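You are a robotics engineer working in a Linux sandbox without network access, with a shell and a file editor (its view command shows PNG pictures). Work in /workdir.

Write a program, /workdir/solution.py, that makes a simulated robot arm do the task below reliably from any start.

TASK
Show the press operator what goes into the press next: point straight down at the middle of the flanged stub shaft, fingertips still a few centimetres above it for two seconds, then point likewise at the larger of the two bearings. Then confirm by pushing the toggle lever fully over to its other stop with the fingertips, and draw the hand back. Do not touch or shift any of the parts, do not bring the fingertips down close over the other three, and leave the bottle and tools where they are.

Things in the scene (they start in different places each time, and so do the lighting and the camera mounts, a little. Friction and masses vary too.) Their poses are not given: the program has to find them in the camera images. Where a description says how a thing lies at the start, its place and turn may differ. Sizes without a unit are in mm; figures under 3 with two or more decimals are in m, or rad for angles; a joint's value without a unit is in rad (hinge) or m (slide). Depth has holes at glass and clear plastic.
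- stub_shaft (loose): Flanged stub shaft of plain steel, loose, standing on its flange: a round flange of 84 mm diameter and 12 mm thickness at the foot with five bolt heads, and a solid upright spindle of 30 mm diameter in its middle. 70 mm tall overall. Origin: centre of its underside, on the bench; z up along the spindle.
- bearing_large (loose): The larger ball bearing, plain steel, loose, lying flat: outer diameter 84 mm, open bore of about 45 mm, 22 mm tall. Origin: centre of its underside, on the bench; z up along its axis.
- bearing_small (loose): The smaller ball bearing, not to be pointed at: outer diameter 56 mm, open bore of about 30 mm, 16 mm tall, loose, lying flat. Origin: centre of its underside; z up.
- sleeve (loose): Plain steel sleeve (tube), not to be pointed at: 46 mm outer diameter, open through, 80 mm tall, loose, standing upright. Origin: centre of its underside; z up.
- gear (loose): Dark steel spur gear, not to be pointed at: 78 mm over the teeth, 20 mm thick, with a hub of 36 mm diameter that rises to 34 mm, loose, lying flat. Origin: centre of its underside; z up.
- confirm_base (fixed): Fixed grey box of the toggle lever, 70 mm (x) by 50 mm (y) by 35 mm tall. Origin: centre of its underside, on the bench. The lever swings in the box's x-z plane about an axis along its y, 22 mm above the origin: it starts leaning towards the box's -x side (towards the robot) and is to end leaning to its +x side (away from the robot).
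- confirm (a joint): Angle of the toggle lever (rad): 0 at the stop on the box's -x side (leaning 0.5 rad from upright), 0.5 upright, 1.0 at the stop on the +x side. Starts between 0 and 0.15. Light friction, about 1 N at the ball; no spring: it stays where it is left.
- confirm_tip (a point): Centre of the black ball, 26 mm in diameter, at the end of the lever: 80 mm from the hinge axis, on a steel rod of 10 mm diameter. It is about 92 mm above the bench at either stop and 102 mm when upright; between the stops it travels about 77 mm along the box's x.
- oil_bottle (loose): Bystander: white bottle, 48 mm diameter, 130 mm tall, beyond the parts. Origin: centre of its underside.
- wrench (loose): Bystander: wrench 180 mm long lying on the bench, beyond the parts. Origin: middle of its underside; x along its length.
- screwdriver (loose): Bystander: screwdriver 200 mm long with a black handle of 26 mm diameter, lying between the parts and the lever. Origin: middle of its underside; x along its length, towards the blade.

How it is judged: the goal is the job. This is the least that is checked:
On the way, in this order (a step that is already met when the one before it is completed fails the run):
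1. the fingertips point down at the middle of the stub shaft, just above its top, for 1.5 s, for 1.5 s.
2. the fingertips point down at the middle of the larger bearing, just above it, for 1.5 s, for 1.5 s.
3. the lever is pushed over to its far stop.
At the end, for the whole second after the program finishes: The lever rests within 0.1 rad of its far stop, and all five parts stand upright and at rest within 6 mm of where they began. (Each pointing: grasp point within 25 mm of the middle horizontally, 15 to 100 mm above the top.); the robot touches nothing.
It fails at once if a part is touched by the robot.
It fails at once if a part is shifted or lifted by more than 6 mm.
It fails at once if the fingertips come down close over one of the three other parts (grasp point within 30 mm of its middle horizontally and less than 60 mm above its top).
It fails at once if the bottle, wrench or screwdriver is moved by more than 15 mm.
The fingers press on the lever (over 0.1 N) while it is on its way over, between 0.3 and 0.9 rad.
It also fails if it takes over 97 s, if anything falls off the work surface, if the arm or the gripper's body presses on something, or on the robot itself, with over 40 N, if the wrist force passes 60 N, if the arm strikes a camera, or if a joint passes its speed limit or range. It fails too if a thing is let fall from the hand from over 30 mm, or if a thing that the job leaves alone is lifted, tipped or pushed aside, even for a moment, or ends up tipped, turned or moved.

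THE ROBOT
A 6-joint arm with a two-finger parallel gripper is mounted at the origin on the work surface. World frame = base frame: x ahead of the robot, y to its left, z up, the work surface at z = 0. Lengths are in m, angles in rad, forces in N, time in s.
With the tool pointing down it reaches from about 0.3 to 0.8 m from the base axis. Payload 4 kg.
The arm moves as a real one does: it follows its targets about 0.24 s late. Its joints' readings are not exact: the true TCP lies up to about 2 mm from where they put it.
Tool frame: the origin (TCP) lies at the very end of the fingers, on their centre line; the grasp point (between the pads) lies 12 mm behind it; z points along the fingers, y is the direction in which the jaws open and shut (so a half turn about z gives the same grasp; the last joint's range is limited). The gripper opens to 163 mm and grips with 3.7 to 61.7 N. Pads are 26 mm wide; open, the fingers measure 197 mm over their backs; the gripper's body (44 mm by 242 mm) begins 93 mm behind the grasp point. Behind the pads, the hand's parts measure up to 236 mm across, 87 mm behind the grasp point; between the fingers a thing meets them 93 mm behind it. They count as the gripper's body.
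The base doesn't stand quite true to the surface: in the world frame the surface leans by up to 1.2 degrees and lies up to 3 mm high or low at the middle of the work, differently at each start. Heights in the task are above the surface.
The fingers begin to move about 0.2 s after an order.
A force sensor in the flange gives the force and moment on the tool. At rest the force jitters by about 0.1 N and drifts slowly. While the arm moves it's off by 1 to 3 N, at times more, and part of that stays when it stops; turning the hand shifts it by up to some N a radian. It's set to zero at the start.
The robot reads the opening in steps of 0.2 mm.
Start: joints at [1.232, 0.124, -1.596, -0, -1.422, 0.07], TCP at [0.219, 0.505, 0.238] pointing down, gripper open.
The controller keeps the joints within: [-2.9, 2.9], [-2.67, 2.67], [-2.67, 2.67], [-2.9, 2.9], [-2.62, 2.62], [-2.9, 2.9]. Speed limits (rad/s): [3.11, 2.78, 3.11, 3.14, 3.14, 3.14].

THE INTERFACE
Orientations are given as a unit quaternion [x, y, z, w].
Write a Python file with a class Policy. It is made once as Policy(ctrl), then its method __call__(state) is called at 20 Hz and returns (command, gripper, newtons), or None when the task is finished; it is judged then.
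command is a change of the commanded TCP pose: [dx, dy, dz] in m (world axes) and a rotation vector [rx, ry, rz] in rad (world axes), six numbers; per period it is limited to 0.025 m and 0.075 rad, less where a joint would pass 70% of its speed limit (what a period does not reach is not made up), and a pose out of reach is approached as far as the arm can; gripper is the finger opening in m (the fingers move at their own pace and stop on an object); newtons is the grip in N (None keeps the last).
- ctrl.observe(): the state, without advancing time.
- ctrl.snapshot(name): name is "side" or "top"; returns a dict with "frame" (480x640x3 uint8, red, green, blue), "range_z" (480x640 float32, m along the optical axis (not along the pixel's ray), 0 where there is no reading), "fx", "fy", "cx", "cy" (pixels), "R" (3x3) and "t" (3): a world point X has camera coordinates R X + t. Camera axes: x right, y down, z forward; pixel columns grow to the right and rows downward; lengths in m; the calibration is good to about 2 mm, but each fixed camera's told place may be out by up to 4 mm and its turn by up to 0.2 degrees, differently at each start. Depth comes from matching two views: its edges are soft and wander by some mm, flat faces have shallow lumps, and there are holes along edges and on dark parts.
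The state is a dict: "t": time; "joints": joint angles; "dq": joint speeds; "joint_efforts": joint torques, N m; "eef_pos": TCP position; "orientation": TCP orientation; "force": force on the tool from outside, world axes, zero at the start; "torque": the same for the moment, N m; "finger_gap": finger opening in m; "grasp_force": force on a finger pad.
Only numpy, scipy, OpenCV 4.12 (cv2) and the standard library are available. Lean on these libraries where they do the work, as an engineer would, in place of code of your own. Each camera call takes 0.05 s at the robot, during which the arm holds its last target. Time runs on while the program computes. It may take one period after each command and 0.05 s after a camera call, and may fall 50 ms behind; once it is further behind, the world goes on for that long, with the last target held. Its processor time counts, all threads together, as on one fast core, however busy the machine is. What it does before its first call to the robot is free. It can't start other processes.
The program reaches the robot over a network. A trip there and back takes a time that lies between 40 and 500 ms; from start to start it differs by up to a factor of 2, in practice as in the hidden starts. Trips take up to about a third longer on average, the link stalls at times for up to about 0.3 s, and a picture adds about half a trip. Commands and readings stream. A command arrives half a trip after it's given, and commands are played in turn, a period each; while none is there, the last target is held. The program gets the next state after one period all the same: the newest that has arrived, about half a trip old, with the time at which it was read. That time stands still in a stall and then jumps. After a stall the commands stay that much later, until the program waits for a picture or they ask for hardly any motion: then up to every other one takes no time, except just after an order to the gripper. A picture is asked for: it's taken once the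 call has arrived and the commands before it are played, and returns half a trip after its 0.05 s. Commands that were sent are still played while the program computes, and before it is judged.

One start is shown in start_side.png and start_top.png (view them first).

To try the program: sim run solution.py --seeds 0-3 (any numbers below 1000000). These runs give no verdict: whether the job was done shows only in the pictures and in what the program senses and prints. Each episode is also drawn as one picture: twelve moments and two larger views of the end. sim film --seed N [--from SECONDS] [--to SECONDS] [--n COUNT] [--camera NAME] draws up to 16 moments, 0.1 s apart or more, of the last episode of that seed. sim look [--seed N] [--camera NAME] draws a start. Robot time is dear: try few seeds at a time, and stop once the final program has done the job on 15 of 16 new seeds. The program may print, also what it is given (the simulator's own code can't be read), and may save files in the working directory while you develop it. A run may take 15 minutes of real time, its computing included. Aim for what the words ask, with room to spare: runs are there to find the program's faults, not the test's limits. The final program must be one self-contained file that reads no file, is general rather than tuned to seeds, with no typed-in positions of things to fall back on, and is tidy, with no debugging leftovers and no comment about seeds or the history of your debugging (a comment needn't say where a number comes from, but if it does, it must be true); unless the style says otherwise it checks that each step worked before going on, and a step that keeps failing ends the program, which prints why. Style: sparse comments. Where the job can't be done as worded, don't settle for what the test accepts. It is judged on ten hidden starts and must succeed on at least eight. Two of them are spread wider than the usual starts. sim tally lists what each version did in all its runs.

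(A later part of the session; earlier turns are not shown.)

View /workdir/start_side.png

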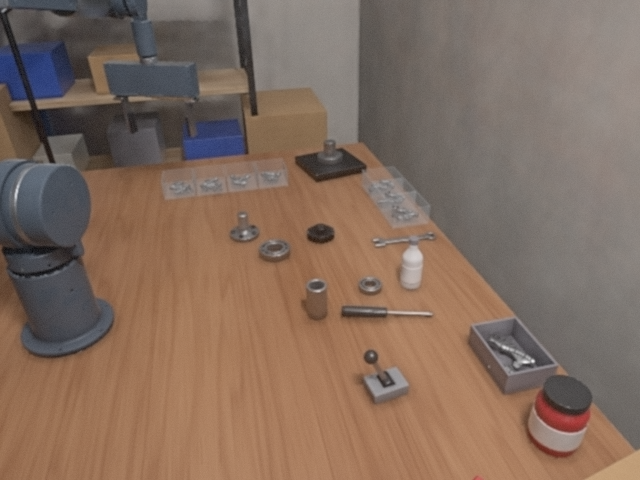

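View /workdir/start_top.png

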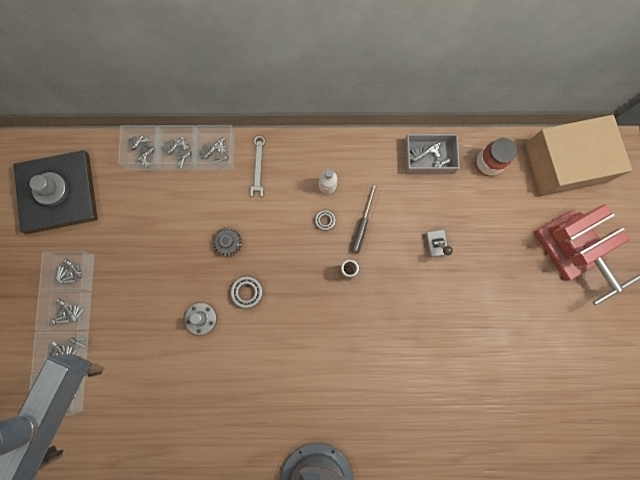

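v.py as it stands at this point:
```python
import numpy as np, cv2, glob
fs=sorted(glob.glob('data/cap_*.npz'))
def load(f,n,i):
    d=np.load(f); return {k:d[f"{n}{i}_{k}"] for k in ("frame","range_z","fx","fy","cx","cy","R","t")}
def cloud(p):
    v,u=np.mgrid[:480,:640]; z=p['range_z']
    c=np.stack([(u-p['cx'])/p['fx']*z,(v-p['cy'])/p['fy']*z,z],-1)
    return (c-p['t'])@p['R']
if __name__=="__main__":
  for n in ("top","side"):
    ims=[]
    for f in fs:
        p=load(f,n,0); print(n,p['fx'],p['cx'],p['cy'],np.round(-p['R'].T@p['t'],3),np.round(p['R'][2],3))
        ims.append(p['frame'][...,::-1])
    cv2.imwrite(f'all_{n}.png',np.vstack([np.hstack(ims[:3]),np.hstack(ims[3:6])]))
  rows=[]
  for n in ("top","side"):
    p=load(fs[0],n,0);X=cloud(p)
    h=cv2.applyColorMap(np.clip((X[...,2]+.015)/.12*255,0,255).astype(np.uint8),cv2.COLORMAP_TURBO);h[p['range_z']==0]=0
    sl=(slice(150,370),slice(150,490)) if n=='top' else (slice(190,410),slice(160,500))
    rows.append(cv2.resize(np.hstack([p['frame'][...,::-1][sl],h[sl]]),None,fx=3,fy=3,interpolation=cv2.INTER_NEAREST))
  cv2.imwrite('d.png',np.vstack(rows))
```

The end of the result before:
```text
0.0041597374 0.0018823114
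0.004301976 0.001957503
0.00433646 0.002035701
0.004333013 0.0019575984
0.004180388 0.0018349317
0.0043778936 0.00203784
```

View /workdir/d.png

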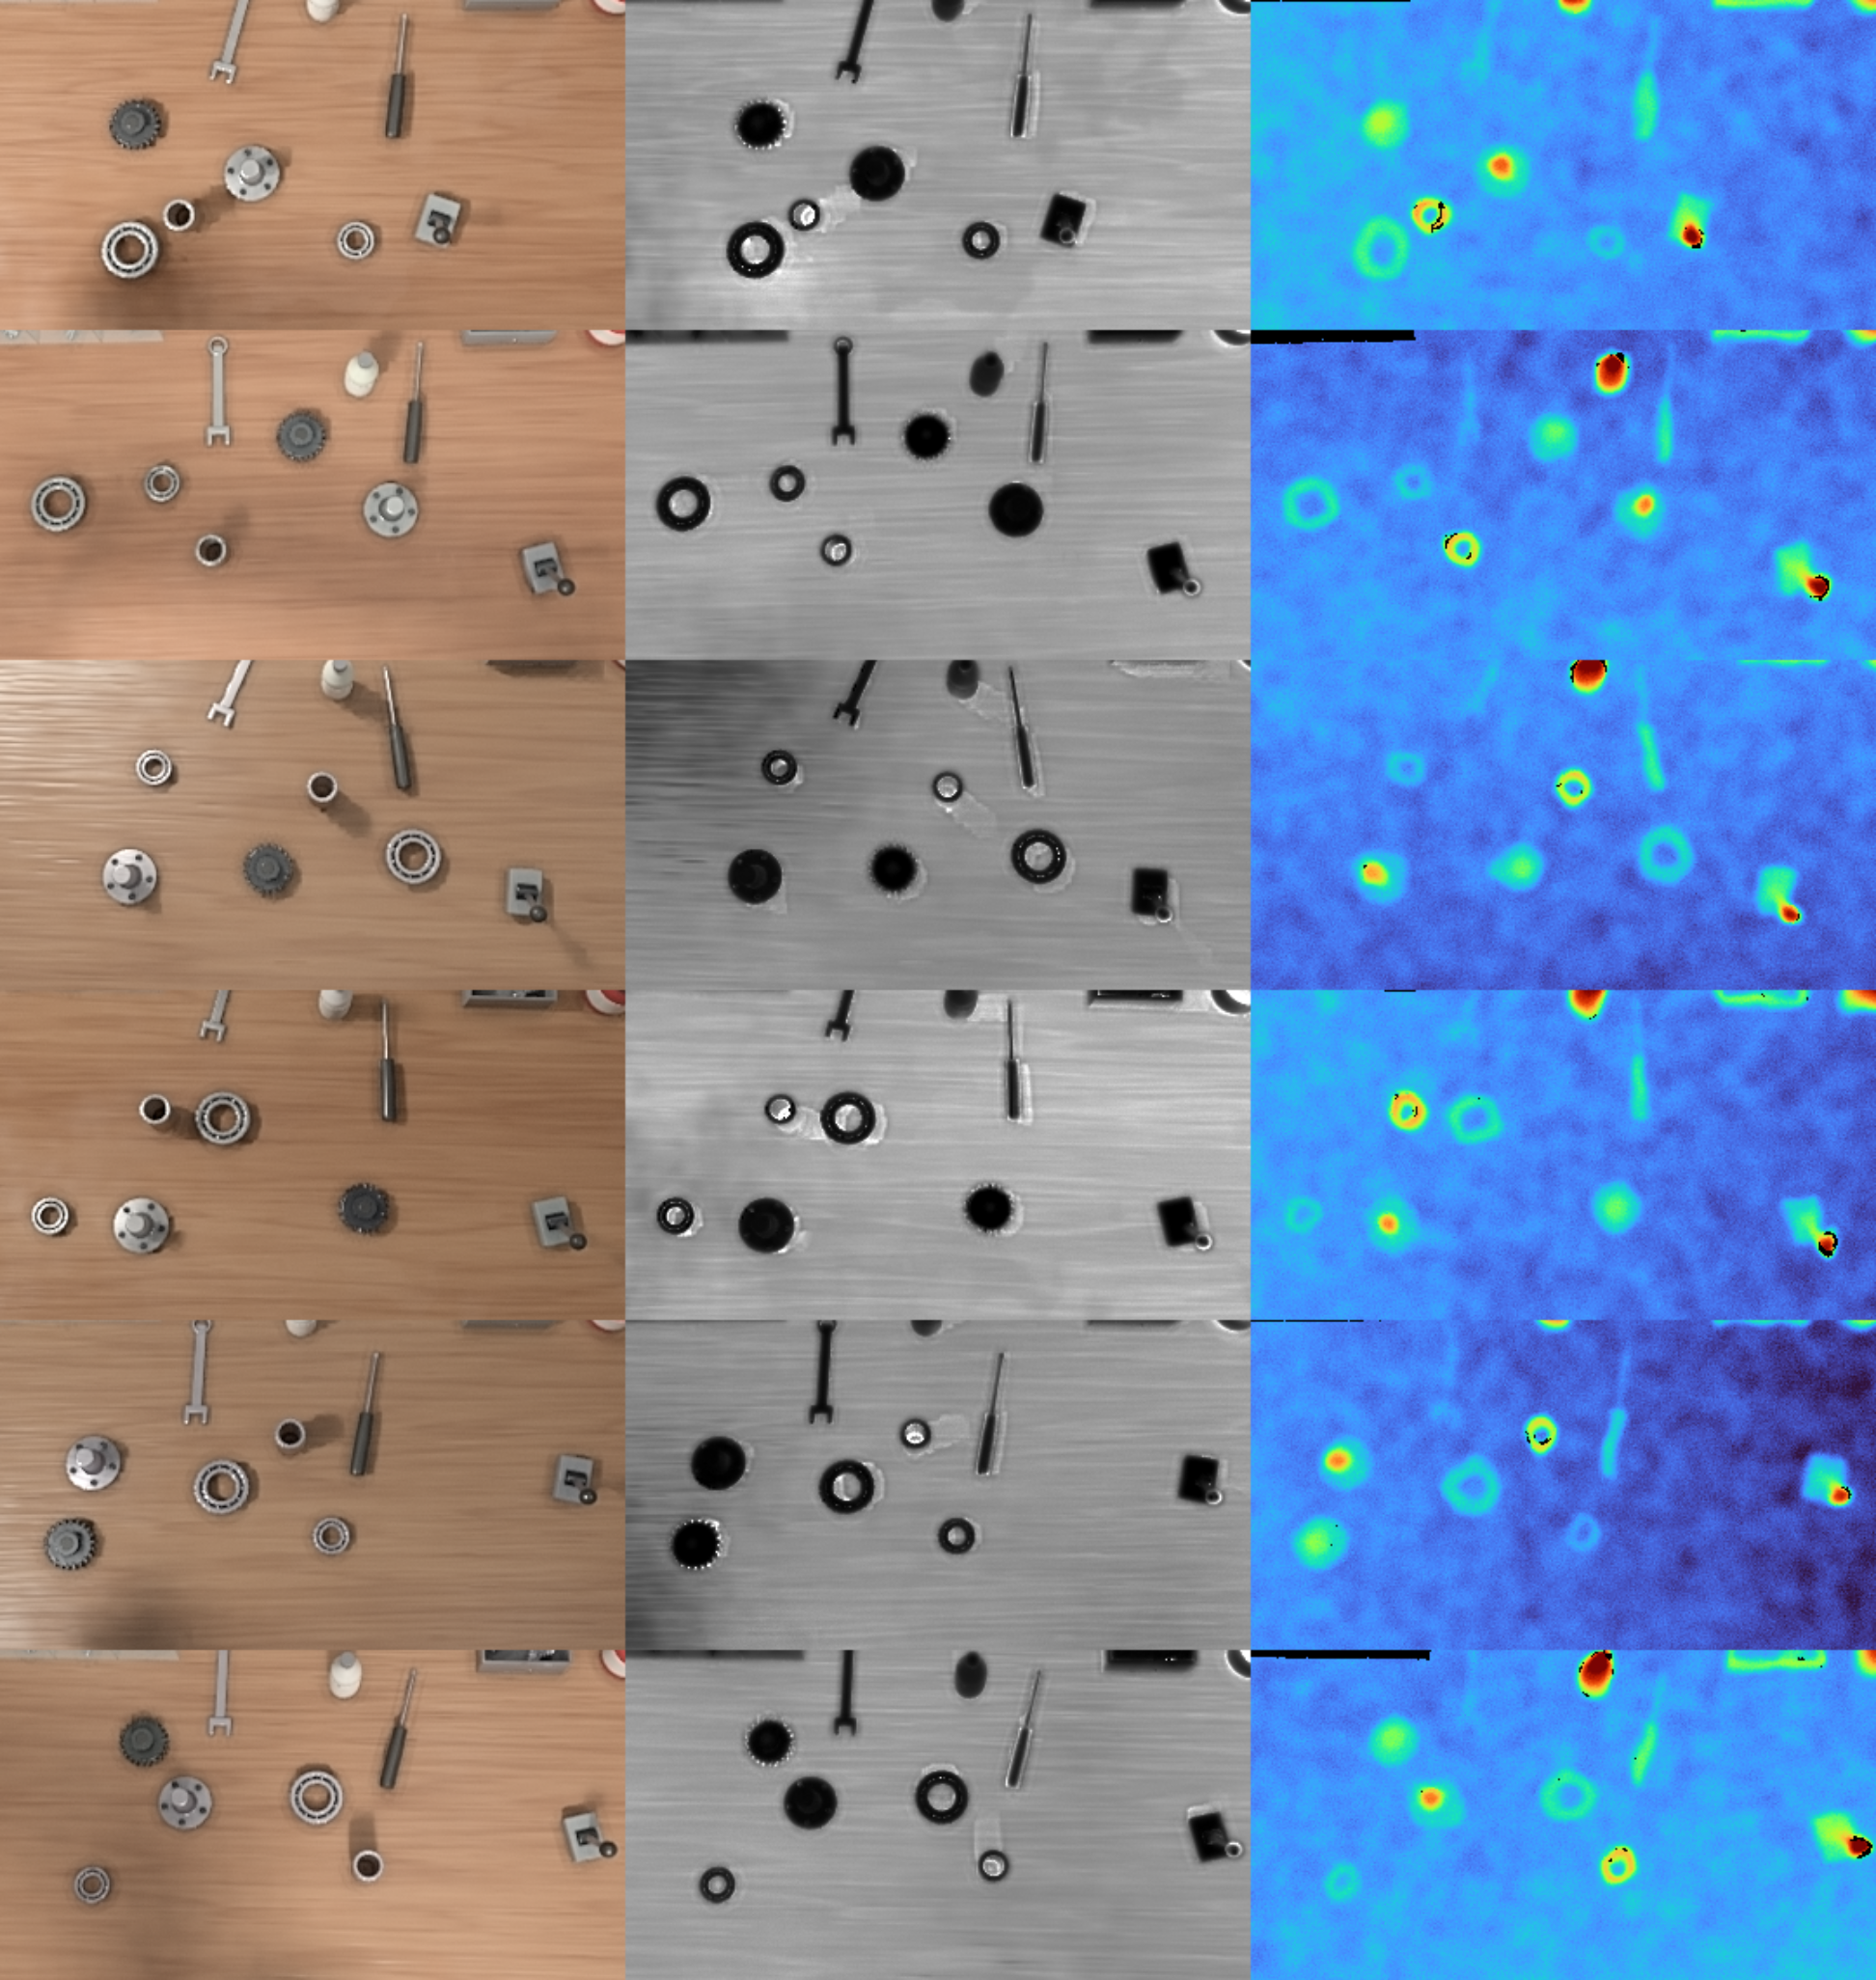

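```bash
cd /workdir; cat > v3.py <<'E'
from v import *
cols=[]
loc={'top':[(393,288),(455,298),(442,296),(461,295),(471,252),(478,268)],'side':[(283,325),(290,400),(287,378),(296,408),(370,415),(350,410)]}
for k,f in enumerate(fs):
  col=[]
  for n in loc:
    im=np.mean([load(f,n,i)['frame'] for i in range(3)],0)
    u,v=loc[n][k];r=24 if n=='top' else 40
    im=im[v-r:v+r,u-r:u+r]
    s=(im[...,0]-im[...,2])/(im[...,0]+im[...,2]+1)
    s=cv2.cvtColor(np.clip(s/.4*255,0,255).astype(np.uint8),cv2.COLOR_GRAY2BGR)
    col+=[cv2.resize(a,(320,320),interpolation=cv2.INTER_CUBIC) for a in (im[...,::-1].astype(np.uint8),s)]
  cols.append(np.vstack(col))
cv2.imwrite('d.png',np.hstack(cols))
E
python3 v3.py
```

View /workdir/d.png

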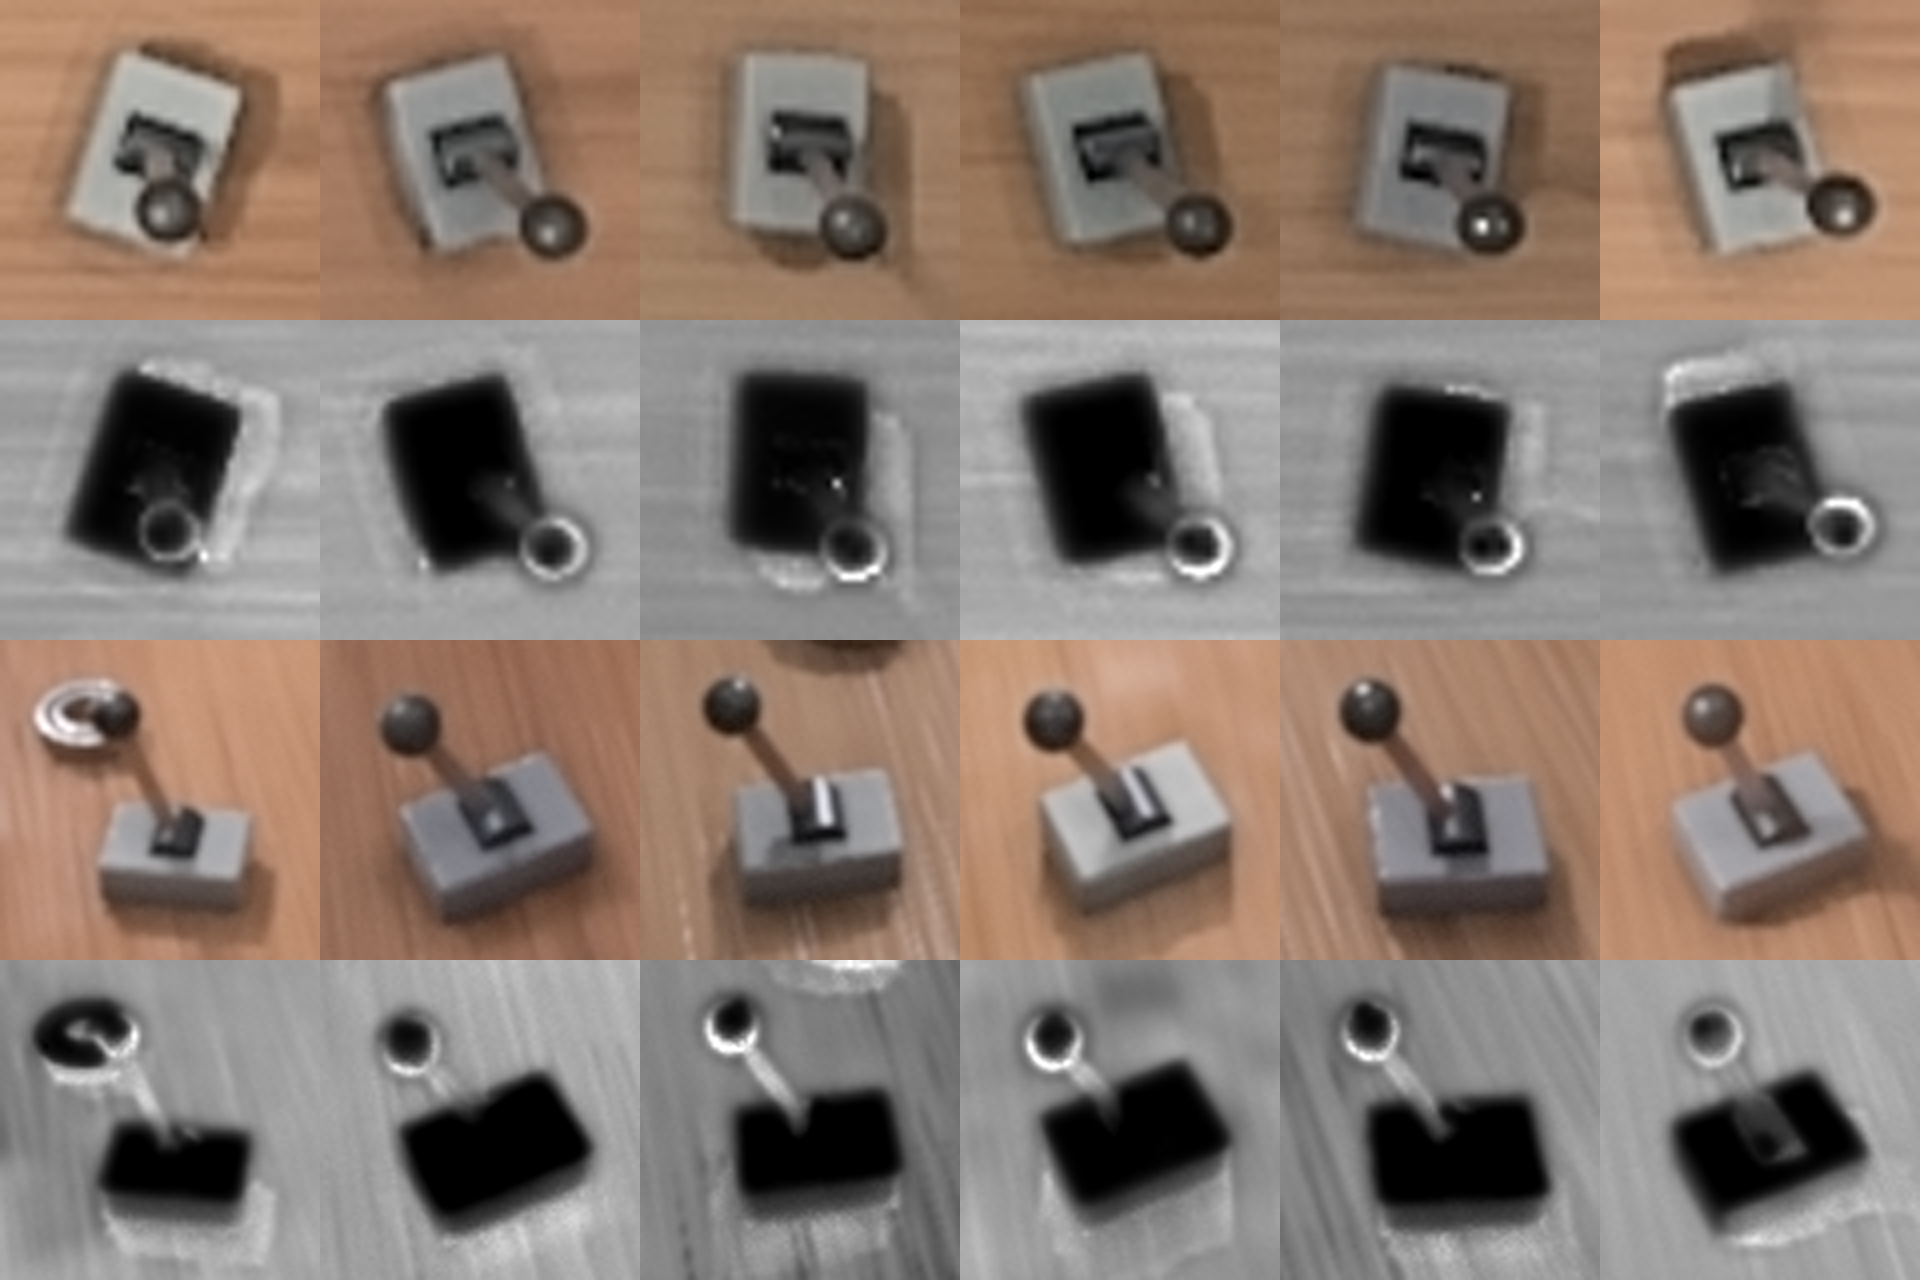

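```bash
cd /workdir; cat > percep.py <<'E'
"""Point at the stub shaft, then at the large bearing, then push the toggle lever over."""
from collections import namedtuple

import cv2
import numpy as np
from scipy import ndimage, optimize, special
from scipy.spatial.transform import Rotation

cv2.setNumThreads(1)

# Each part as rings of (inner radius, outer radius, height); the first is the widest.
PARTS = {
    "stub shaft": [(0.0, 0.042, 0.012), (0.0, 0.015, 0.070)],
    "large bearing": [(0.0225, 0.042, 0.022)],
    "small bearing": [(0.015, 0.028, 0.016)],
    "sleeve": [(0.016, 0.023, 0.080)],
    "gear": [(0.0, 0.037, 0.020), (0.0, 0.018, 0.034)],
}
BOX = np.array([0.070, 0.050, 0.035])
HINGE_HEIGHT, LEVER_LENGTH, LEVER_LEAN, BALL_RADIUS = 0.022, 0.080, 0.5, 0.013
FAR_STOP = 1.0

CELL = 0.0025
MAP_X, MAP_Y = np.meshgrid(np.arange(0.15, 0.92, CELL), np.arange(-0.70, 0.70, CELL), indexing="ij")
IN_REACH = (np.abs(np.hypot(MAP_X, MAP_Y) - 0.55) < 0.27) & (MAP_X > 0.22) & (np.abs(MAP_Y) < 0.6)
DEPTH_BLUR = 0.005

Box = namedtuple("Box", "xy yaw")


class Failure(Exception):
    pass


def part_height(name):
    return max(ring[2] for ring in PARTS[name])


def heading(yaw):
    return np.array([np.cos(yaw), np.sin(yaw)])


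def ball_offset(angle):
    """Ball centre along the box's x and above the bench."""
    lean = angle - LEVER_LEAN
    return LEVER_LENGTH * np.sin(lean), HINGE_HEIGHT + LEVER_LENGTH * np.cos(lean)


class View:
    """Averaged pictures of one camera. Its points are (x, y, height above the bench)."""

    def __init__(self, shots, bench=None):
        shot = shots[0]
        self.R, self.t = np.asarray(shot["R"]), np.asarray(shot["t"])
        self.focal = np.array([shot["fx"], shot["fy"]], float)
        self.centre = np.array([shot["cx"], shot["cy"]], float)
        rgb = sum(s["frame"].astype(np.float32) for s in shots) / len(shots)
        self.log_light = np.log(rgb.mean(axis=2) + 10)
        warmth = (rgb[..., 0] - rgb[..., 2]) / (rgb[..., 0] + rgb[..., 2] + 1)
        wood = cv2.medianBlur(np.clip(warmth[::2, ::2] * 255, 12, 255).astype(np.uint8), 51)
        self.grey = np.clip(1 - warmth * 255 / cv2.resize(wood, warmth.shape[::-1]), 0, 1)
        self.bench = bench
        if bench is None:
            self.points = self._cloud([s["range_z"] for s in shots])
            self.bench = self._fit_bench(self.points)
            self.points[:, 2] -= self.bench_z(self.points[:, :2])

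    def _cloud(self, depths):
        count = sum((d > 0).astype(np.float32) for d in depths)
        v, u = np.nonzero(count)
        z = sum(depths)[v, u] / count[v, u]
        rays = np.column_stack([(np.column_stack([u, v]) - self.centre) / self.focal, np.ones(len(z))])
        points = (rays * z[:, None] - self.t) @ self.R
        x, y, z = points.T
        return points[(x > MAP_X.min()) & (x < MAP_X.max()) & (np.abs(y) < MAP_Y.max()) & (np.abs(z) < 0.2)]

    @staticmethod
    def _fit_bench(points):
        x, y, z = points.T
        sample = points[(np.hypot(x, y) < 0.75) & (np.abs(y) < 0.5) & (np.abs(z) < 0.03)][::11]
        if len(sample) < 200:
            raise Failure("the bench is not visible")
        design = np.column_stack([sample[:, :2], np.ones(len(sample))])
        return optimize.least_squares(lambda p: design @ p - sample[:, 2], np.zeros(3),
                                      loss="cauchy", f_scale=0.003).x

    def bench_z(self, xy):
        return xy @ self.bench[:2] + self.bench[2]

    def project(self, xy, height):
        """Pixel positions and pixels per metre."""
        world = np.concatenate([xy, np.asarray(self.bench_z(xy) + height)[..., None]], axis=-1)
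        cam = world @ self.R.T + self.t
        return cam[..., :2] / cam[..., 2:] * self.focal + self.centre, self.focal[0] / cam[..., 2]


def sample(image, pixels):
    return ndimage.map_coordinates(image, [pixels[..., 1], pixels[..., 0]], order=1, mode="nearest")


def square_grid(half_width, step):
    ticks = np.arange(-round(half_width / step), round(half_width / step) + 1) * step
    return np.stack(np.meshgrid(ticks, ticks, indexing="ij"), axis=-1)


def height_map(view):
    cells = np.rint((view.points[:, :2] - [MAP_X[0, 0], MAP_Y[0, 0]]) / CELL).astype(int)
    index = np.ravel_multi_index(cells.T, MAP_X.shape, mode="clip")
    total, count = (ndimage.gaussian_filter(np.bincount(index, w, MAP_X.size).reshape(MAP_X.shape), 1.2)
                    for w in (view.points[:, 2], np.ones(len(index))))
    return (total / np.maximum(count, 1e-6)).astype(np.float32)


def match_shape(heights, shape, footprint):
    """Misfit of a height pattern at every map cell: 0 is perfect, about 1 is bare bench."""
    shape = ndimage.gaussian_filter(shape, DEPTH_BLUR / CELL).astype(np.float32)
    mask = footprint.astype(np.float32)
    error = (cv2.filter2D(heights ** 2, -1, mask) - 2 * cv2.filter2D(heights, -1, shape * mask))
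    return np.where(IN_REACH, 1 + error / np.sum(mask * shape ** 2), np.inf)


def best_cell(misfit):
    cell = np.unravel_index(np.argmin(misfit), misfit.shape)
    return np.array([MAP_X[cell], MAP_Y[cell]]), misfit[cell]


def match_outline(view, name, guess):
    """Centre of a part's steel face in the colour picture, and the correlation there."""
    inner, outer, height = PARTS[name][0]
    step, slack = 0.001, 0.014
    radius = np.linalg.norm(square_grid(outer + 0.008, step), axis=-1)
    face = cv2.GaussianBlur(((radius >= inner) & (radius <= outer)).astype(np.float32), (0, 0), 2)
    patch = sample(view.grey, view.project(guess + square_grid(outer + 0.008 + slack, step), height)[0])
    _, score, _, (col, row) = cv2.minMaxLoc(cv2.matchTemplate(patch, face, cv2.TM_CCOEFF_NORMED))
    return guess + np.array([row, col]) * step - slack, score


def find_parts(view, heights, box):
    """Centres of the parts whose relief and outline both fit; the best fits claim their places first."""
    radius = np.linalg.norm(square_grid(0.06, CELL), axis=-1)
    candidates = []
    for name, rings in PARTS.items():
        shape = np.max([((radius >= a) & (radius <= b)) * h for a, b, h in rings], axis=0)
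        misfit = match_shape(heights, shape, radius <= rings[0][1] + 0.012)
        for _ in range(4):
            guess, error = best_cell(misfit)
            misfit[np.hypot(MAP_X - guess[0], MAP_Y - guess[1]) < 0.04] = np.inf
            xy, score = match_outline(view, name, guess)
            DBG.append((name, guess, xy, error, score))
            if error < 0.45 and score > 0.5:
                candidates.append((error + 1 - score, name, xy))
    parts = {}
    for _, name, xy in sorted(candidates, key=lambda c: c[0]):
        if name not in parts and all(np.linalg.norm(xy - p) > 0.045 for p in [box.xy, *parts.values()]):
            parts[name] = xy
    return parts


def guess_boxes(heights):
    """The likeliest places of the lever box by relief alone, with the lever leaning towards the robot."""
    grid = square_grid(0.07, CELL)
    ball_x, ball_z = ball_offset(0.07)
    yaws = np.arange(-0.9, 0.91, 0.3)
    misfits = []
    for yaw in yaws:
        x, y = grid @ heading(yaw), grid @ heading(yaw + np.pi / 2)
        rod = (np.abs(y) < 0.005) & (x < 0) & (x > ball_x)
        to_ball = np.hypot(x - ball_x, y)
        shape = np.max([((np.abs(x) < BOX[0] / 2) & (np.abs(y) < BOX[1] / 2)) * BOX[2],
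                        rod * (BOX[2] + x / ball_x * (ball_z - BOX[2])),
                        (to_ball < BALL_RADIUS) * (ball_z + BALL_RADIUS / 2)], axis=0)
        misfits.append(match_shape(heights, shape, ndimage.binary_dilation(shape > 0, iterations=5)))
    misfit, best_yaw = np.min(misfits, axis=0), yaws[np.argmin(misfits, axis=0)]
    for _ in range(3):
        xy, error = best_cell(misfit)
        DBG.append(("box", xy, xy, error, 0))
        if error < 0.5:
            yield Box(xy, best_yaw.flat[np.argmin(misfit)])
        misfit[np.hypot(MAP_X - xy[0], MAP_Y - xy[1]) < 0.06] = np.inf


def polygon_cover(corners, pixels):
    """Soft coverage of pixels by the convex hull of the corners."""
    hull = corners[cv2.convexHull(corners.astype(np.float32), returnPoints=False)[:, 0]]
    edges = np.roll(hull, -1, axis=0) - hull
    normals = edges[:, ::-1] * [-1, 1] / np.linalg.norm(edges, axis=1, keepdims=True)
    return special.expit(np.min(pixels @ normals.T - np.sum(hull * normals, axis=1), axis=1) / 0.6)


def fit_box(view, guess):
    """Box pose from its grey top and sides in one picture, and the share of the picture explained."""
    signs = np.array([[1, 1], [-1, 1], [-1, -1], [1, -1]])
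    centre, scale = view.project(guess.xy, BOX[2] / 2)
    pixels = np.rint(centre) + square_grid(0.06 * scale, 1.0).reshape(-1, 2)
    along, up = ball_offset(0.07)
    share = np.linspace(0.3, 1, 8)
    lever, _ = view.project(guess.xy + np.outer(share * along, heading(guess.yaw)),
                            HINGE_HEIGHT + share * (up - HINGE_HEIGHT))
    off_lever = np.linalg.norm(pixels[:, None] - lever, axis=2) > scale * 0.021 * share
    pixels = pixels[off_lever.all(axis=1) & (np.linalg.norm(pixels - centre, axis=1) < 0.06 * scale)]
    seen = sample(view.grey, pixels)

    def residual(pose):
        xy = pose[:2] + signs * BOX[:2] / 2 @ np.array([heading(pose[2]), heading(pose[2] + np.pi / 2)])
        top, foot = view.project(xy, BOX[2])[0], view.project(xy, 0.0)[0]
        return (polygon_cover(top, pixels) + polygon_cover(np.vstack([top, foot]), pixels)) / 2 - seen

    fit = optimize.least_squares(residual, [*guess.xy, guess.yaw], x_scale=[0.003, 0.003, 0.1],
                                 loss="soft_l1", f_scale=0.2, ftol=1e-4, max_nfev=25)
    return Box(fit.x[:2], fit.x[2]), 1 - np.var(fit.fun) / max(np.var(seen), 1e-6)


def ball_contrast(view, box, angles):
    """How well a dark disc of the ball's size shows at each lever angle."""
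    along, up = ball_offset(angles)
    centres, scale = view.project(box.xy + np.outer(along, heading(box.yaw)), up)
    centres = centres[:, None, None] + square_grid(1.0, 1.0).reshape(-1, 1, 2)
    spokes = heading(np.linspace(0, 2 * np.pi, 20, endpoint=False)).T
    radius = (BALL_RADIUS * scale)[:, None, None, None]
    outside, inside = (sample(view.log_light, centres + spokes * (radius + d)) for d in (1.3, -1.3))
    contrast = np.clip(outside - inside, -0.5, 0.5).mean(axis=2)
    return (contrast.max(axis=1) + contrast.mean(axis=1)) / 2


def lever_angle(views, boxes):
    """The lever's angle, or None if its ball is not seen."""
    angles = np.arange(-0.2, 1.2, 0.01)
    contrast = np.mean([ball_contrast(views[name], box, angles) for name, box in boxes.items()], axis=0)
    DBG.append(("ball", [(round(angles[c.argmax()],2), round(c.max(),2)) for c in [ball_contrast(views[name], box, angles) for name, box in boxes.items()]]))
    return angles[np.argmax(contrast)] if contrast.max() > 0.15 else None


def find_lever(views, heights):
    """The box's pose as each camera sees it, and the lever's angle."""
    for guess in guess_boxes(heights):
        top, quality = fit_box(views["top"], guess)
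        top, quality = fit_box(views["top"], top)
        if quality < 0.6:
            continue
        boxes = {"top": top}
        side, q2 = fit_box(views["side"], top)
        DBG.append(("fit", guess, top, quality, side, q2))
        if q2 > 0.6 and np.linalg.norm(side.xy - top.xy) < 0.018 and abs(side.yaw - top.yaw) < 0.15:
            boxes["side"] = side
        angle = lever_angle(views, boxes)
        if angle is not None:
            return boxes, angle
    raise Failure("the toggle lever was not found")
DBG=[]
E
cat > t.py <<'E'
from v import *
import percep as P, time
np.set_printoptions(precision=4,suppress=True,legacy='1.25')
hs=[]
for f in fs:
    P.DBG.clear()
    sh={n:[load(f,n,i) for i in range(3)] for n in ('top','side')}
    t=time.process_time()
    V={n:P.View(s) for n,s in sh.items()}
    h=P.height_map(V['top']);hs.append(h)
    b,a=P.find_lever(V,h)
    parts=P.find_parts(V['top'],h,b['top'])
    print('---',time.process_time()-t,V['top'].bench,V['side'].bench,[V[n].bench_z(b['top'].xy) for n in V],a)
    last=None;k=0
    for d in P.DBG:
        k=k+1 if d[0]==last else 0; last=d[0]
        if k<2: print('  '*k,*[np.round(x,3) if isinstance(x,(float,np.floating)) else x for x in d])
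    print(parts)
    print({n:(P.match_outline(V['side'],n,parts[n])[0]-parts[n],round(P.match_outline(V['side'],n,parts[n])[1],2)) for n in ('stub shaft','large bearing')})
ims=[cv2.applyColorMap(np.clip((h+.01)/.11*255,0,255).astype(np.uint8),cv2.COLORMAP_TURBO)[::-1,::-1] for h in hs]
cv2.imwrite('d.png',np.vstack([np.hstack(ims[:3]),np.hstack(ims[3:6])]))
E
OMP_NUM_THREADS=1 python3 t.py
```

View /workdir/d.png

```text
--- 2.965765535 [0.0003 0.0125 0.0086] [-0.0038  0.0126  0.0055] [0.006253379315156583, 0.0011502694089016502] 0.19000000000000034
 box [ 0.4825 -0.21  ] [ 0.4825 -0.21  ] 0.052 0
 fit Box(xy=array([ 0.4825, -0.21  ]), yaw=-0.30000000000000016) Box(xy=array([ 0.4762, -0.2015]), yaw=-0.3313131927779237) 0.972 Box(xy=array([ 0.471 , -0.2198]), yaw=-0.34811350295375987) 0.814
 ball [(0.19, 0.38)]
 stub shaft [0.5575 0.0775] [0.5505 0.0775] 0.053 0.991
   stub shaft [0.6275 0.26  ] [0.6275 0.26  ] 0.166 0.849
 large bearing [0.4375 0.2575] [0.4365 0.2575] 0.069 0.98
   large bearing [ 0.62 -0.17] [ 0.634 -0.167] 0.636 0.287
 small bearing [ 0.445 -0.08 ] [ 0.449 -0.079] 0.125 0.968
   small bearing [0.715 0.12 ] [0.701 0.125] 0.519 0.334
 sleeve [0.4875 0.1825] [0.4845 0.1765] 0.195 0.96
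   sleeve [0.6225 0.26  ] [0.6155 0.246 ] 0.35 0.46
 gear [0.6275 0.26  ] [0.6265 0.256 ] 0.016 0.954
   gear [0.5575 0.075 ] [0.5495 0.077 ] 0.292 0.886
{'stub shaft': array([0.5505, 0.0775]), 'gear': array([0.6265, 0.256 ]), 'large bearing': array([0.4365, 0.2575]), 'small bearing': array([ 0.449, -0.079]), 'sleeve': array([0.4845, 0.1765])}
{'stub shaft': (array([-0.005, -0.008]), 0.91), 'large bearing': (array([-0.004, -0.006]), 0.64)}
--- 2.696507219 [-0.0162  0.0026  0.0145] [-0.0184 -0.0018  0.0073] [0.006473376449949022, -0.00020001556987706177] 0.10000000000000026
 box [ 0.44   -0.3575] [ 0.44   -0.3575] 0.091 0
 fit Box(xy=array([ 0.44  , -0.3575]), yaw=0.5999999999999995) Box(xy=array([ 0.4414, -0.3499]), yaw=0.2349938471873381) 0.963 Box(xy=array([ 0.4448, -0.3719]), yaw=0.21658324929331932) 0.873
 ball [(0.1, 0.41)]
 stub shaft [ 0.54  -0.125] [ 0.536 -0.123] 0.035 0.994
   stub shaft [0.6575 0.01  ] [0.6555 0.015 ] 0.19 0.862
 large bearing [0.5575 0.39  ] [0.5555 0.391 ] 0.065 0.986
   large bearing [0.5875 0.23  ] [0.5905 0.244 ] 0.601 0.229
 small bearing [0.5875 0.2325] [0.5845 0.2315] 0.082 0.965
   small bearing [0.3725 0.0675] [0.3865 0.0755] 0.466 0.345
 sleeve [0.48   0.1525] [0.476  0.1495] 0.159 0.936
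   sleeve [0.655 0.005] [0.645 0.017] 0.322 0.435
 gear [0.6575 0.01  ] [0.6535 0.013 ] 0.024 0.967
   gear [ 0.5375 -0.125 ] [ 0.5345 -0.122 ] 0.19 0.898
{'stub shaft': array([ 0.536, -0.123]), 'gear': array([0.6535, 0.013 ]), 'large bearing': array([0.5555, 0.391 ]), 'small bearing': array([0.5845, 0.2315]), 'sleeve': array([0.476 , 0.1495])}
{'stub shaft': (array([ 0.004, -0.012]), 0.95), 'large bearing': (array([ 0.005, -0.011]), 0.74)}
--- 2.5395755390000003 [ 0.0203  0.003  -0.0079] [ 0.0193  0.0022 -0.0176] [0.00019831075304930536, -0.009675138082768021] 0.06000000000000022
 box [ 0.445  -0.3175] [ 0.445  -0.3175] 0.087 0
 fit Box(xy=array([ 0.445 , -0.3175]), yaw=0.2999999999999997) Box(xy=array([ 0.4455, -0.313 ]), yaw=-0.03542317435584375) 0.965 Box(xy=array([ 0.445 , -0.3236]), yaw=-0.09545619403007852) 0.853
 ball [(0.06, 0.37), (0.09, 0.28)]
 stub shaft [0.46  0.295] [0.457 0.292] 0.071 0.992
   stub shaft [0.4725 0.075 ] [0.4735 0.08  ] 0.189 0.85
 large bearing [ 0.5    -0.1475] [ 0.497  -0.1445] 0.046 0.977
   large bearing [ 0.6425 -0.1525] [ 0.6455 -0.1485] 0.649 0.25
 small bearing [0.63   0.2625] [0.628  0.2615] 0.116 0.947
   small bearing [ 0.2475 -0.16  ] [ 0.2465 -0.149 ] 0.522 0.295
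 sleeve [ 0.6   -0.005] [ 0.592 -0.002] 0.148 0.971
   sleeve [0.475  0.0725] [0.469  0.0755] 0.34 0.489
 gear [0.475  0.0775] [0.473  0.0785] 0.04 0.959
   gear [0.4575 0.295 ] [0.4565 0.29  ] 0.268 0.876
{'large bearing': array([ 0.497 , -0.1445]), 'stub shaft': array([0.457, 0.292]), 'gear': array([0.473 , 0.0785]), 'small bearing': array([0.628 , 0.2615]), 'sleeve': array([ 0.592, -0.002])}
{'stub shaft': (array([ 0.003, -0.003]), 0.88), 'large bearing': (array([0.002, 0.   ]), 0.94)}
--- 3.0710480449999995 [0.0068 0.014  0.0012] [ 0.0076  0.0147 -0.0053] [-0.0010780244288270452, -0.007413244584773785] 0.08000000000000024
 box [ 0.4625 -0.4   ] [ 0.4625 -0.4   ] 0.121 0
 fit Box(xy=array([ 0.4625, -0.4   ]), yaw=0.5999999999999995) Box(xy=array([ 0.4675, -0.3878]), yaw=0.2195244319012028) 0.972 Box(xy=array([ 0.4664, -0.3988]), yaw=0.21781846387220788) 0.864
 ball [(0.07, 0.31), (0.1, 0.3)]
 stub shaft [0.4525 0.245 ] [0.4525 0.245 ] 0.038 0.991
   stub shaft [ 0.485 -0.1  ] [ 0.484 -0.095] 0.175 0.842
 large bearing [0.62   0.1225] [0.62   0.1245] 0.066 0.975
   large bearing [0.455 0.395] [0.469 0.396] 0.65 0.24
 small bearing [0.4675 0.3825] [0.4645 0.3835] 0.093 0.949
   small bearing [0.43   0.3975] [0.438  0.4115] 0.527 0.201
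 sleeve [ 0.4825 -0.1   ] [ 0.4795 -0.095 ] 0.332 0.448
   sleeve [ 0.4825 -0.39  ] [ 0.4745 -0.376 ] 0.42 0.312
 gear [ 0.485 -0.1  ] [ 0.483 -0.096] 0.013 0.95
   gear [0.4525 0.245 ] [0.4525 0.244 ] 0.156 0.876
{'stub shaft': array([0.4525, 0.245 ]), 'gear': array([ 0.483, -0.096]), 'large bearing': array([0.62  , 0.1245]), 'small bearing': array([0.4645, 0.3835])}
{'stub shaft': (array([-0.002, -0.003]), 0.8), 'large bearing': (array([-0.001,  0.002]), 0.86)}
--- 3.1929779090000014 [ 0.001   0.018  -0.0006] [-0.0002  0.019   0.0021] [-0.007473092564866984, -0.005902999422014362] 0.08000000000000024
 box [ 0.5575 -0.42  ] [ 0.5575 -0.42  ] 0.103 0
 fit Box(xy=array([ 0.5575, -0.42  ]), yaw=0.2999999999999997) Box(xy=array([ 0.5553, -0.4144]), yaw=-0.20324914357059132) 0.968 Box(xy=array([ 0.555 , -0.4294]), yaw=-0.22115032602726808) 0.854
 ball [(0.08, 0.36), (0.08, 0.29)]
 stub shaft [0.5925 0.3275] [0.5925 0.3275] 0.051 0.99
   stub shaft [0.47   0.3625] [0.468  0.3615] 0.173 0.833
 large bearing [0.5525 0.1275] [0.5515 0.1275] 0.075 0.985
   large bearing [ 0.645 -0.07 ] [ 0.631 -0.067] 0.662 0.258
 small bearing [ 0.4775 -0.0425] [ 0.4745 -0.0395] 0.125 0.966
   small bearing [ 0.445  -0.0175] [ 0.447  -0.0125] 0.484 0.195
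 sleeve [0.63 0.02] [0.623 0.021] 0.225 0.958
   sleeve [0.465  0.3675] [0.462  0.3535] 0.351 0.309
 gear [0.47   0.3625] [0.467  0.3575] 0.017 0.957
   gear [0.5925 0.3275] [0.5895 0.3255] 0.215 0.888
{'gear': array([0.467 , 0.3575]), 'stub shaft': array([0.5925, 0.3275]), 'large bearing': array([0.5515, 0.1275]), 'small bearing': array([ 0.4745, -0.0395]), 'sleeve': array([0.623, 0.021])}
{'stub shaft': (array([-0.005, -0.008]), 0.87), 'large bearing': (array([-0.001, -0.004]), 0.86)}
--- 3.0515683329999987 [-0.0133 -0.0037  0.0175] [-0.0123 -0.0023  0.0085] [0.011904455559381496, 0.0028587307605199945] 0.21000000000000035
 box [ 0.5425 -0.42  ] [ 0.5425 -0.42  ] 0.11 0
 fit Box(xy=array([ 0.5425, -0.42  ]), yaw=0.5999999999999995) Box(xy=array([ 0.5344, -0.4141]), yaw=0.2658796756556181) 0.93 Box(xy=array([ 0.5365, -0.4265]), yaw=0.22573937835215335) 0.844
 ball [(0.17, 0.45), (0.22, 0.27)]
 stub shaft [0.5875 0.2075] [0.5835 0.2035] 0.042 0.99
   stub shaft [0.6825 0.275 ] [0.6805 0.273 ] 0.189 0.815
 large bearing [ 0.5975 -0.005 ] [ 0.5925 -0.003 ] 0.072 0.983
   large bearing [ 0.6925 -0.1075] [ 0.6785 -0.1025] 0.607 0.25
 small bearing [0.4575 0.345 ] [0.4535 0.342 ] 0.096 0.963
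   small bearing [ 0.7675 -0.165 ] [ 0.7795 -0.17  ] 0.526 0.258
 sleeve [ 0.485  -0.0825] [ 0.483  -0.0795] 0.222 0.962
   sleeve [0.6875 0.2725] [0.6735 0.2585] 0.339 0.432
 gear [0.6825 0.275 ] [0.6795 0.27  ] 0.017 0.934
   gear [0.585  0.2075] [0.582  0.2015] 0.23 0.911
{'stub shaft': array([0.5835, 0.2035]), 'gear': array([0.6795, 0.27  ]), 'large bearing': array([ 0.5925, -0.003 ]), 'small bearing': array([0.4535, 0.342 ]), 'sleeve': array([ 0.483 , -0.0795])}
{'stub shaft': (array([-0.002, -0.002]), 0.9), 'large bearing': (array([ 0.001, -0.001]), 0.89)}
```

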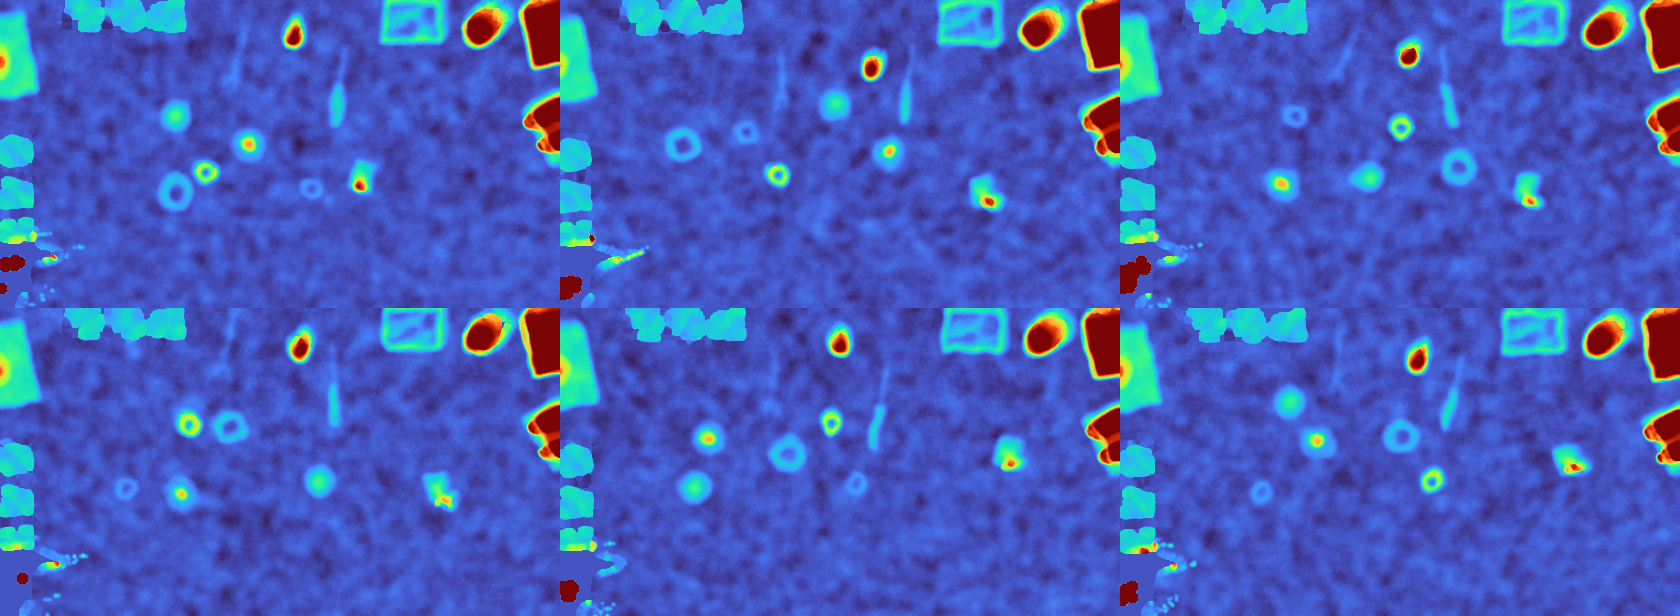

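```bash
cd /workdir; cat > t2.py <<'E'
from v import *
import percep as P, time, cProfile, pstats
np.set_printoptions(precision=4,suppress=True,legacy='1.25')
for f in fs:
    sh={n:[load(f,n,i) for i in range(3)] for n in ('top','side')}
    V={n:P.View(s) for n,s in sh.items()}
    h=P.height_map(V['top'])
    g=next(P.guess_boxes(h))
    print()
    for H in (.018,.022,.026,.030,.035):
        P.BOX[2]=H
        t,q=P.fit_box(V['top'],g);t,q=P.fit_box(V['top'],t);s,q2=P.fit_box(V['side'],t);s,q2=P.fit_box(V['side'],s)
        P.DBG.clear();P.lever_angle(V,{'top':t,'side':s})
        print(H,round(q,3),round(q2,3),s.xy-t.xy,round(t.yaw,3),round(s.yaw-t.yaw,3),P.DBG)
    P.BOX[2]=.035
pr=cProfile.Profile();pr.enable()
V={n:P.View(s) for n,s in sh.items()};h=P.height_map(V['top']);b,a=P.find_lever(V,h);P.find_parts(V['top'],h,b['top'])
pr.disable();pstats.Stats(pr).sort_stats('tottime').print_stats(8)
E
OMP_NUM_THREADS=1 python3 t2.py
```

```text

0.018 0.98 0.948 [-0.0038  0.0022] -0.341 -0.013 [('ball', [(0.17, 0.4), (0.13, 0.24)])]
0.022 0.979 0.932 [-0.004  -0.0018] -0.34 -0.021 [('ball', [(0.16, 0.39), (0.15, 0.32)])]
0.026 0.978 0.902 [-0.0043 -0.0064] -0.334 -0.03 [('ball', [(0.16, 0.39), (0.18, 0.34)])]
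0.03 0.976 0.866 [-0.0047 -0.0111] -0.332 -0.044 [('ball', [(0.19, 0.38), (0.18, 0.34)])]
0.035 0.972 0.813 [-0.0052 -0.0177] -0.331 -0.034 [('ball', [(0.19, 0.38), (0.21, 0.28)])]

0.018 0.981 0.969 [ 0.0041 -0.0041] 0.225 0.012 [('ball', [(0.11, 0.46), (0.08, 0.32)])]
0.022 0.98 0.961 [ 0.0038 -0.0074] 0.228 0.007 [('ball', [(0.11, 0.47), (0.09, 0.36)])]
0.026 0.977 0.938 [ 0.0038 -0.0116] 0.23 0.003 [('ball', [(0.11, 0.46), (0.11, 0.38)])]
0.03 0.972 0.91 [ 0.0037 -0.0161] 0.234 -0.008 [('ball', [(0.11, 0.44), (0.13, 0.35)])]
0.035 0.963 0.872 [ 0.0034 -0.0218] 0.235 -0.02 [('ball', [(0.1, 0.41), (0.15, 0.26)])]

0.018 0.981 0.958 [0.0012 0.0083] -0.056 0.013 [('ball', [(0.05, 0.4), (0.03, 0.34)])]
0.022 0.98 0.947 [0.0008 0.0043] -0.054 -0.002 [('ball', [(0.05, 0.4), (0.04, 0.4)])]
0.026 0.978 0.921 [ 0.0004 -0.0002] -0.049 -0.011 [('ball', [(0.05, 0.39), (0.06, 0.41)])]
0.03 0.973 0.891 [ 0.     -0.0048] -0.043 -0.03 [('ball', [(0.05, 0.38), (0.07, 0.38)])]
0.035 0.965 0.85 [-0.0005 -0.0103] -0.035 -0.074 [('ball', [(0.06, 0.37), (0.09, 0.3)])]

0.018 0.983 0.969 [0.0001 0.0064] 0.203 0.033 [('ball', [(0.07, 0.43), (0.02, 0.38)])]
0.022 0.984 0.956 [-0.0002  0.0026] 0.206 0.028 [('ball', [(0.07, 0.41), (0.04, 0.43)])]
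0.026 0.983 0.936 [-0.0005 -0.0014] 0.212 0.016 [('ball', [(0.06, 0.4), (0.05, 0.44)])]
0.03 0.978 0.91 [-0.0008 -0.0056] 0.216 0.009 [('ball', [(0.07, 0.37), (0.07, 0.41)])]
0.035 0.972 0.874 [-0.0012 -0.0108] 0.22 -0.01 [('ball', [(0.07, 0.31), (0.1, 0.32)])]

0.018 0.986 0.965 [0.0022 0.0023] -0.234 0.043 [('ball', [(0.04, 0.42), (0.01, 0.33)])]
0.022 0.986 0.953 [ 0.0017 -0.0012] -0.225 0.03 [('ball', [(0.05, 0.41), (0.03, 0.4)])]
0.026 0.983 0.929 [ 0.0011 -0.0053] -0.218 0.021 [('ball', [(0.06, 0.4), (0.04, 0.42)])]
0.03 0.978 0.9 [ 0.0005 -0.0092] -0.213 -0.01 [('ball', [(0.07, 0.38), (0.06, 0.4)])]
0.035 0.968 0.863 [-0.0003 -0.0142] -0.203 -0.051 [('ball', [(0.08, 0.36), (0.08, 0.36)])]

0.018 0.961 0.944 [0.0034 0.0053] 0.259 -0.011 [('ball', [(0.16, 0.42), (0.14, 0.3)])]
0.022 0.958 0.932 [0.0032 0.0015] 0.265 -0.019 [('ball', [(0.16, 0.44), (0.15, 0.4)])]
0.026 0.951 0.911 [ 0.003  -0.0026] 0.26 -0.018 [('ball', [(0.16, 0.46), (0.17, 0.43)])]
0.03 0.943 0.884 [ 0.0026 -0.0068] 0.263 -0.029 [('ball', [(0.17, 0.47), (0.18, 0.4)])]
0.035 0.93 0.847 [ 0.0021 -0.012 ] 0.266 -0.051 [('ball', [(0.17, 0.45), (0.21, 0.3)])]
         33409 function calls (33367 primitive calls) in 3.082 seconds

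   Ordered by: internal time
   List reduced from 294 to 8 due to restriction <8>

   ncalls  tottime  percall  cumtime  percall filename:lineno(function)
       24    2.070    0.086    2.070    0.086 {filter2D}
       20    0.154    0.008    0.154    0.008 {matchTemplate}
        1    0.115    0.115    1.216    1.216 /workdir/percep.py:138(find_parts)
        2    0.102    0.051    0.136    0.068 /workdir/percep.py:68(_cloud)
     1210    0.094    0.000    0.094    0.000 {method 'reduce' of 'numpy.ufunc' objects}
      224    0.055    0.000    0.144    0.001 /workdir/percep.py:182(polygon_cover)
       31    0.049    0.002    0.049    0.002 {built-in method scipy.ndimage._nd_image.geometric_transform}
      254    0.047    0.000    0.053    0.000 /workdir/percep.py:90(project)
```

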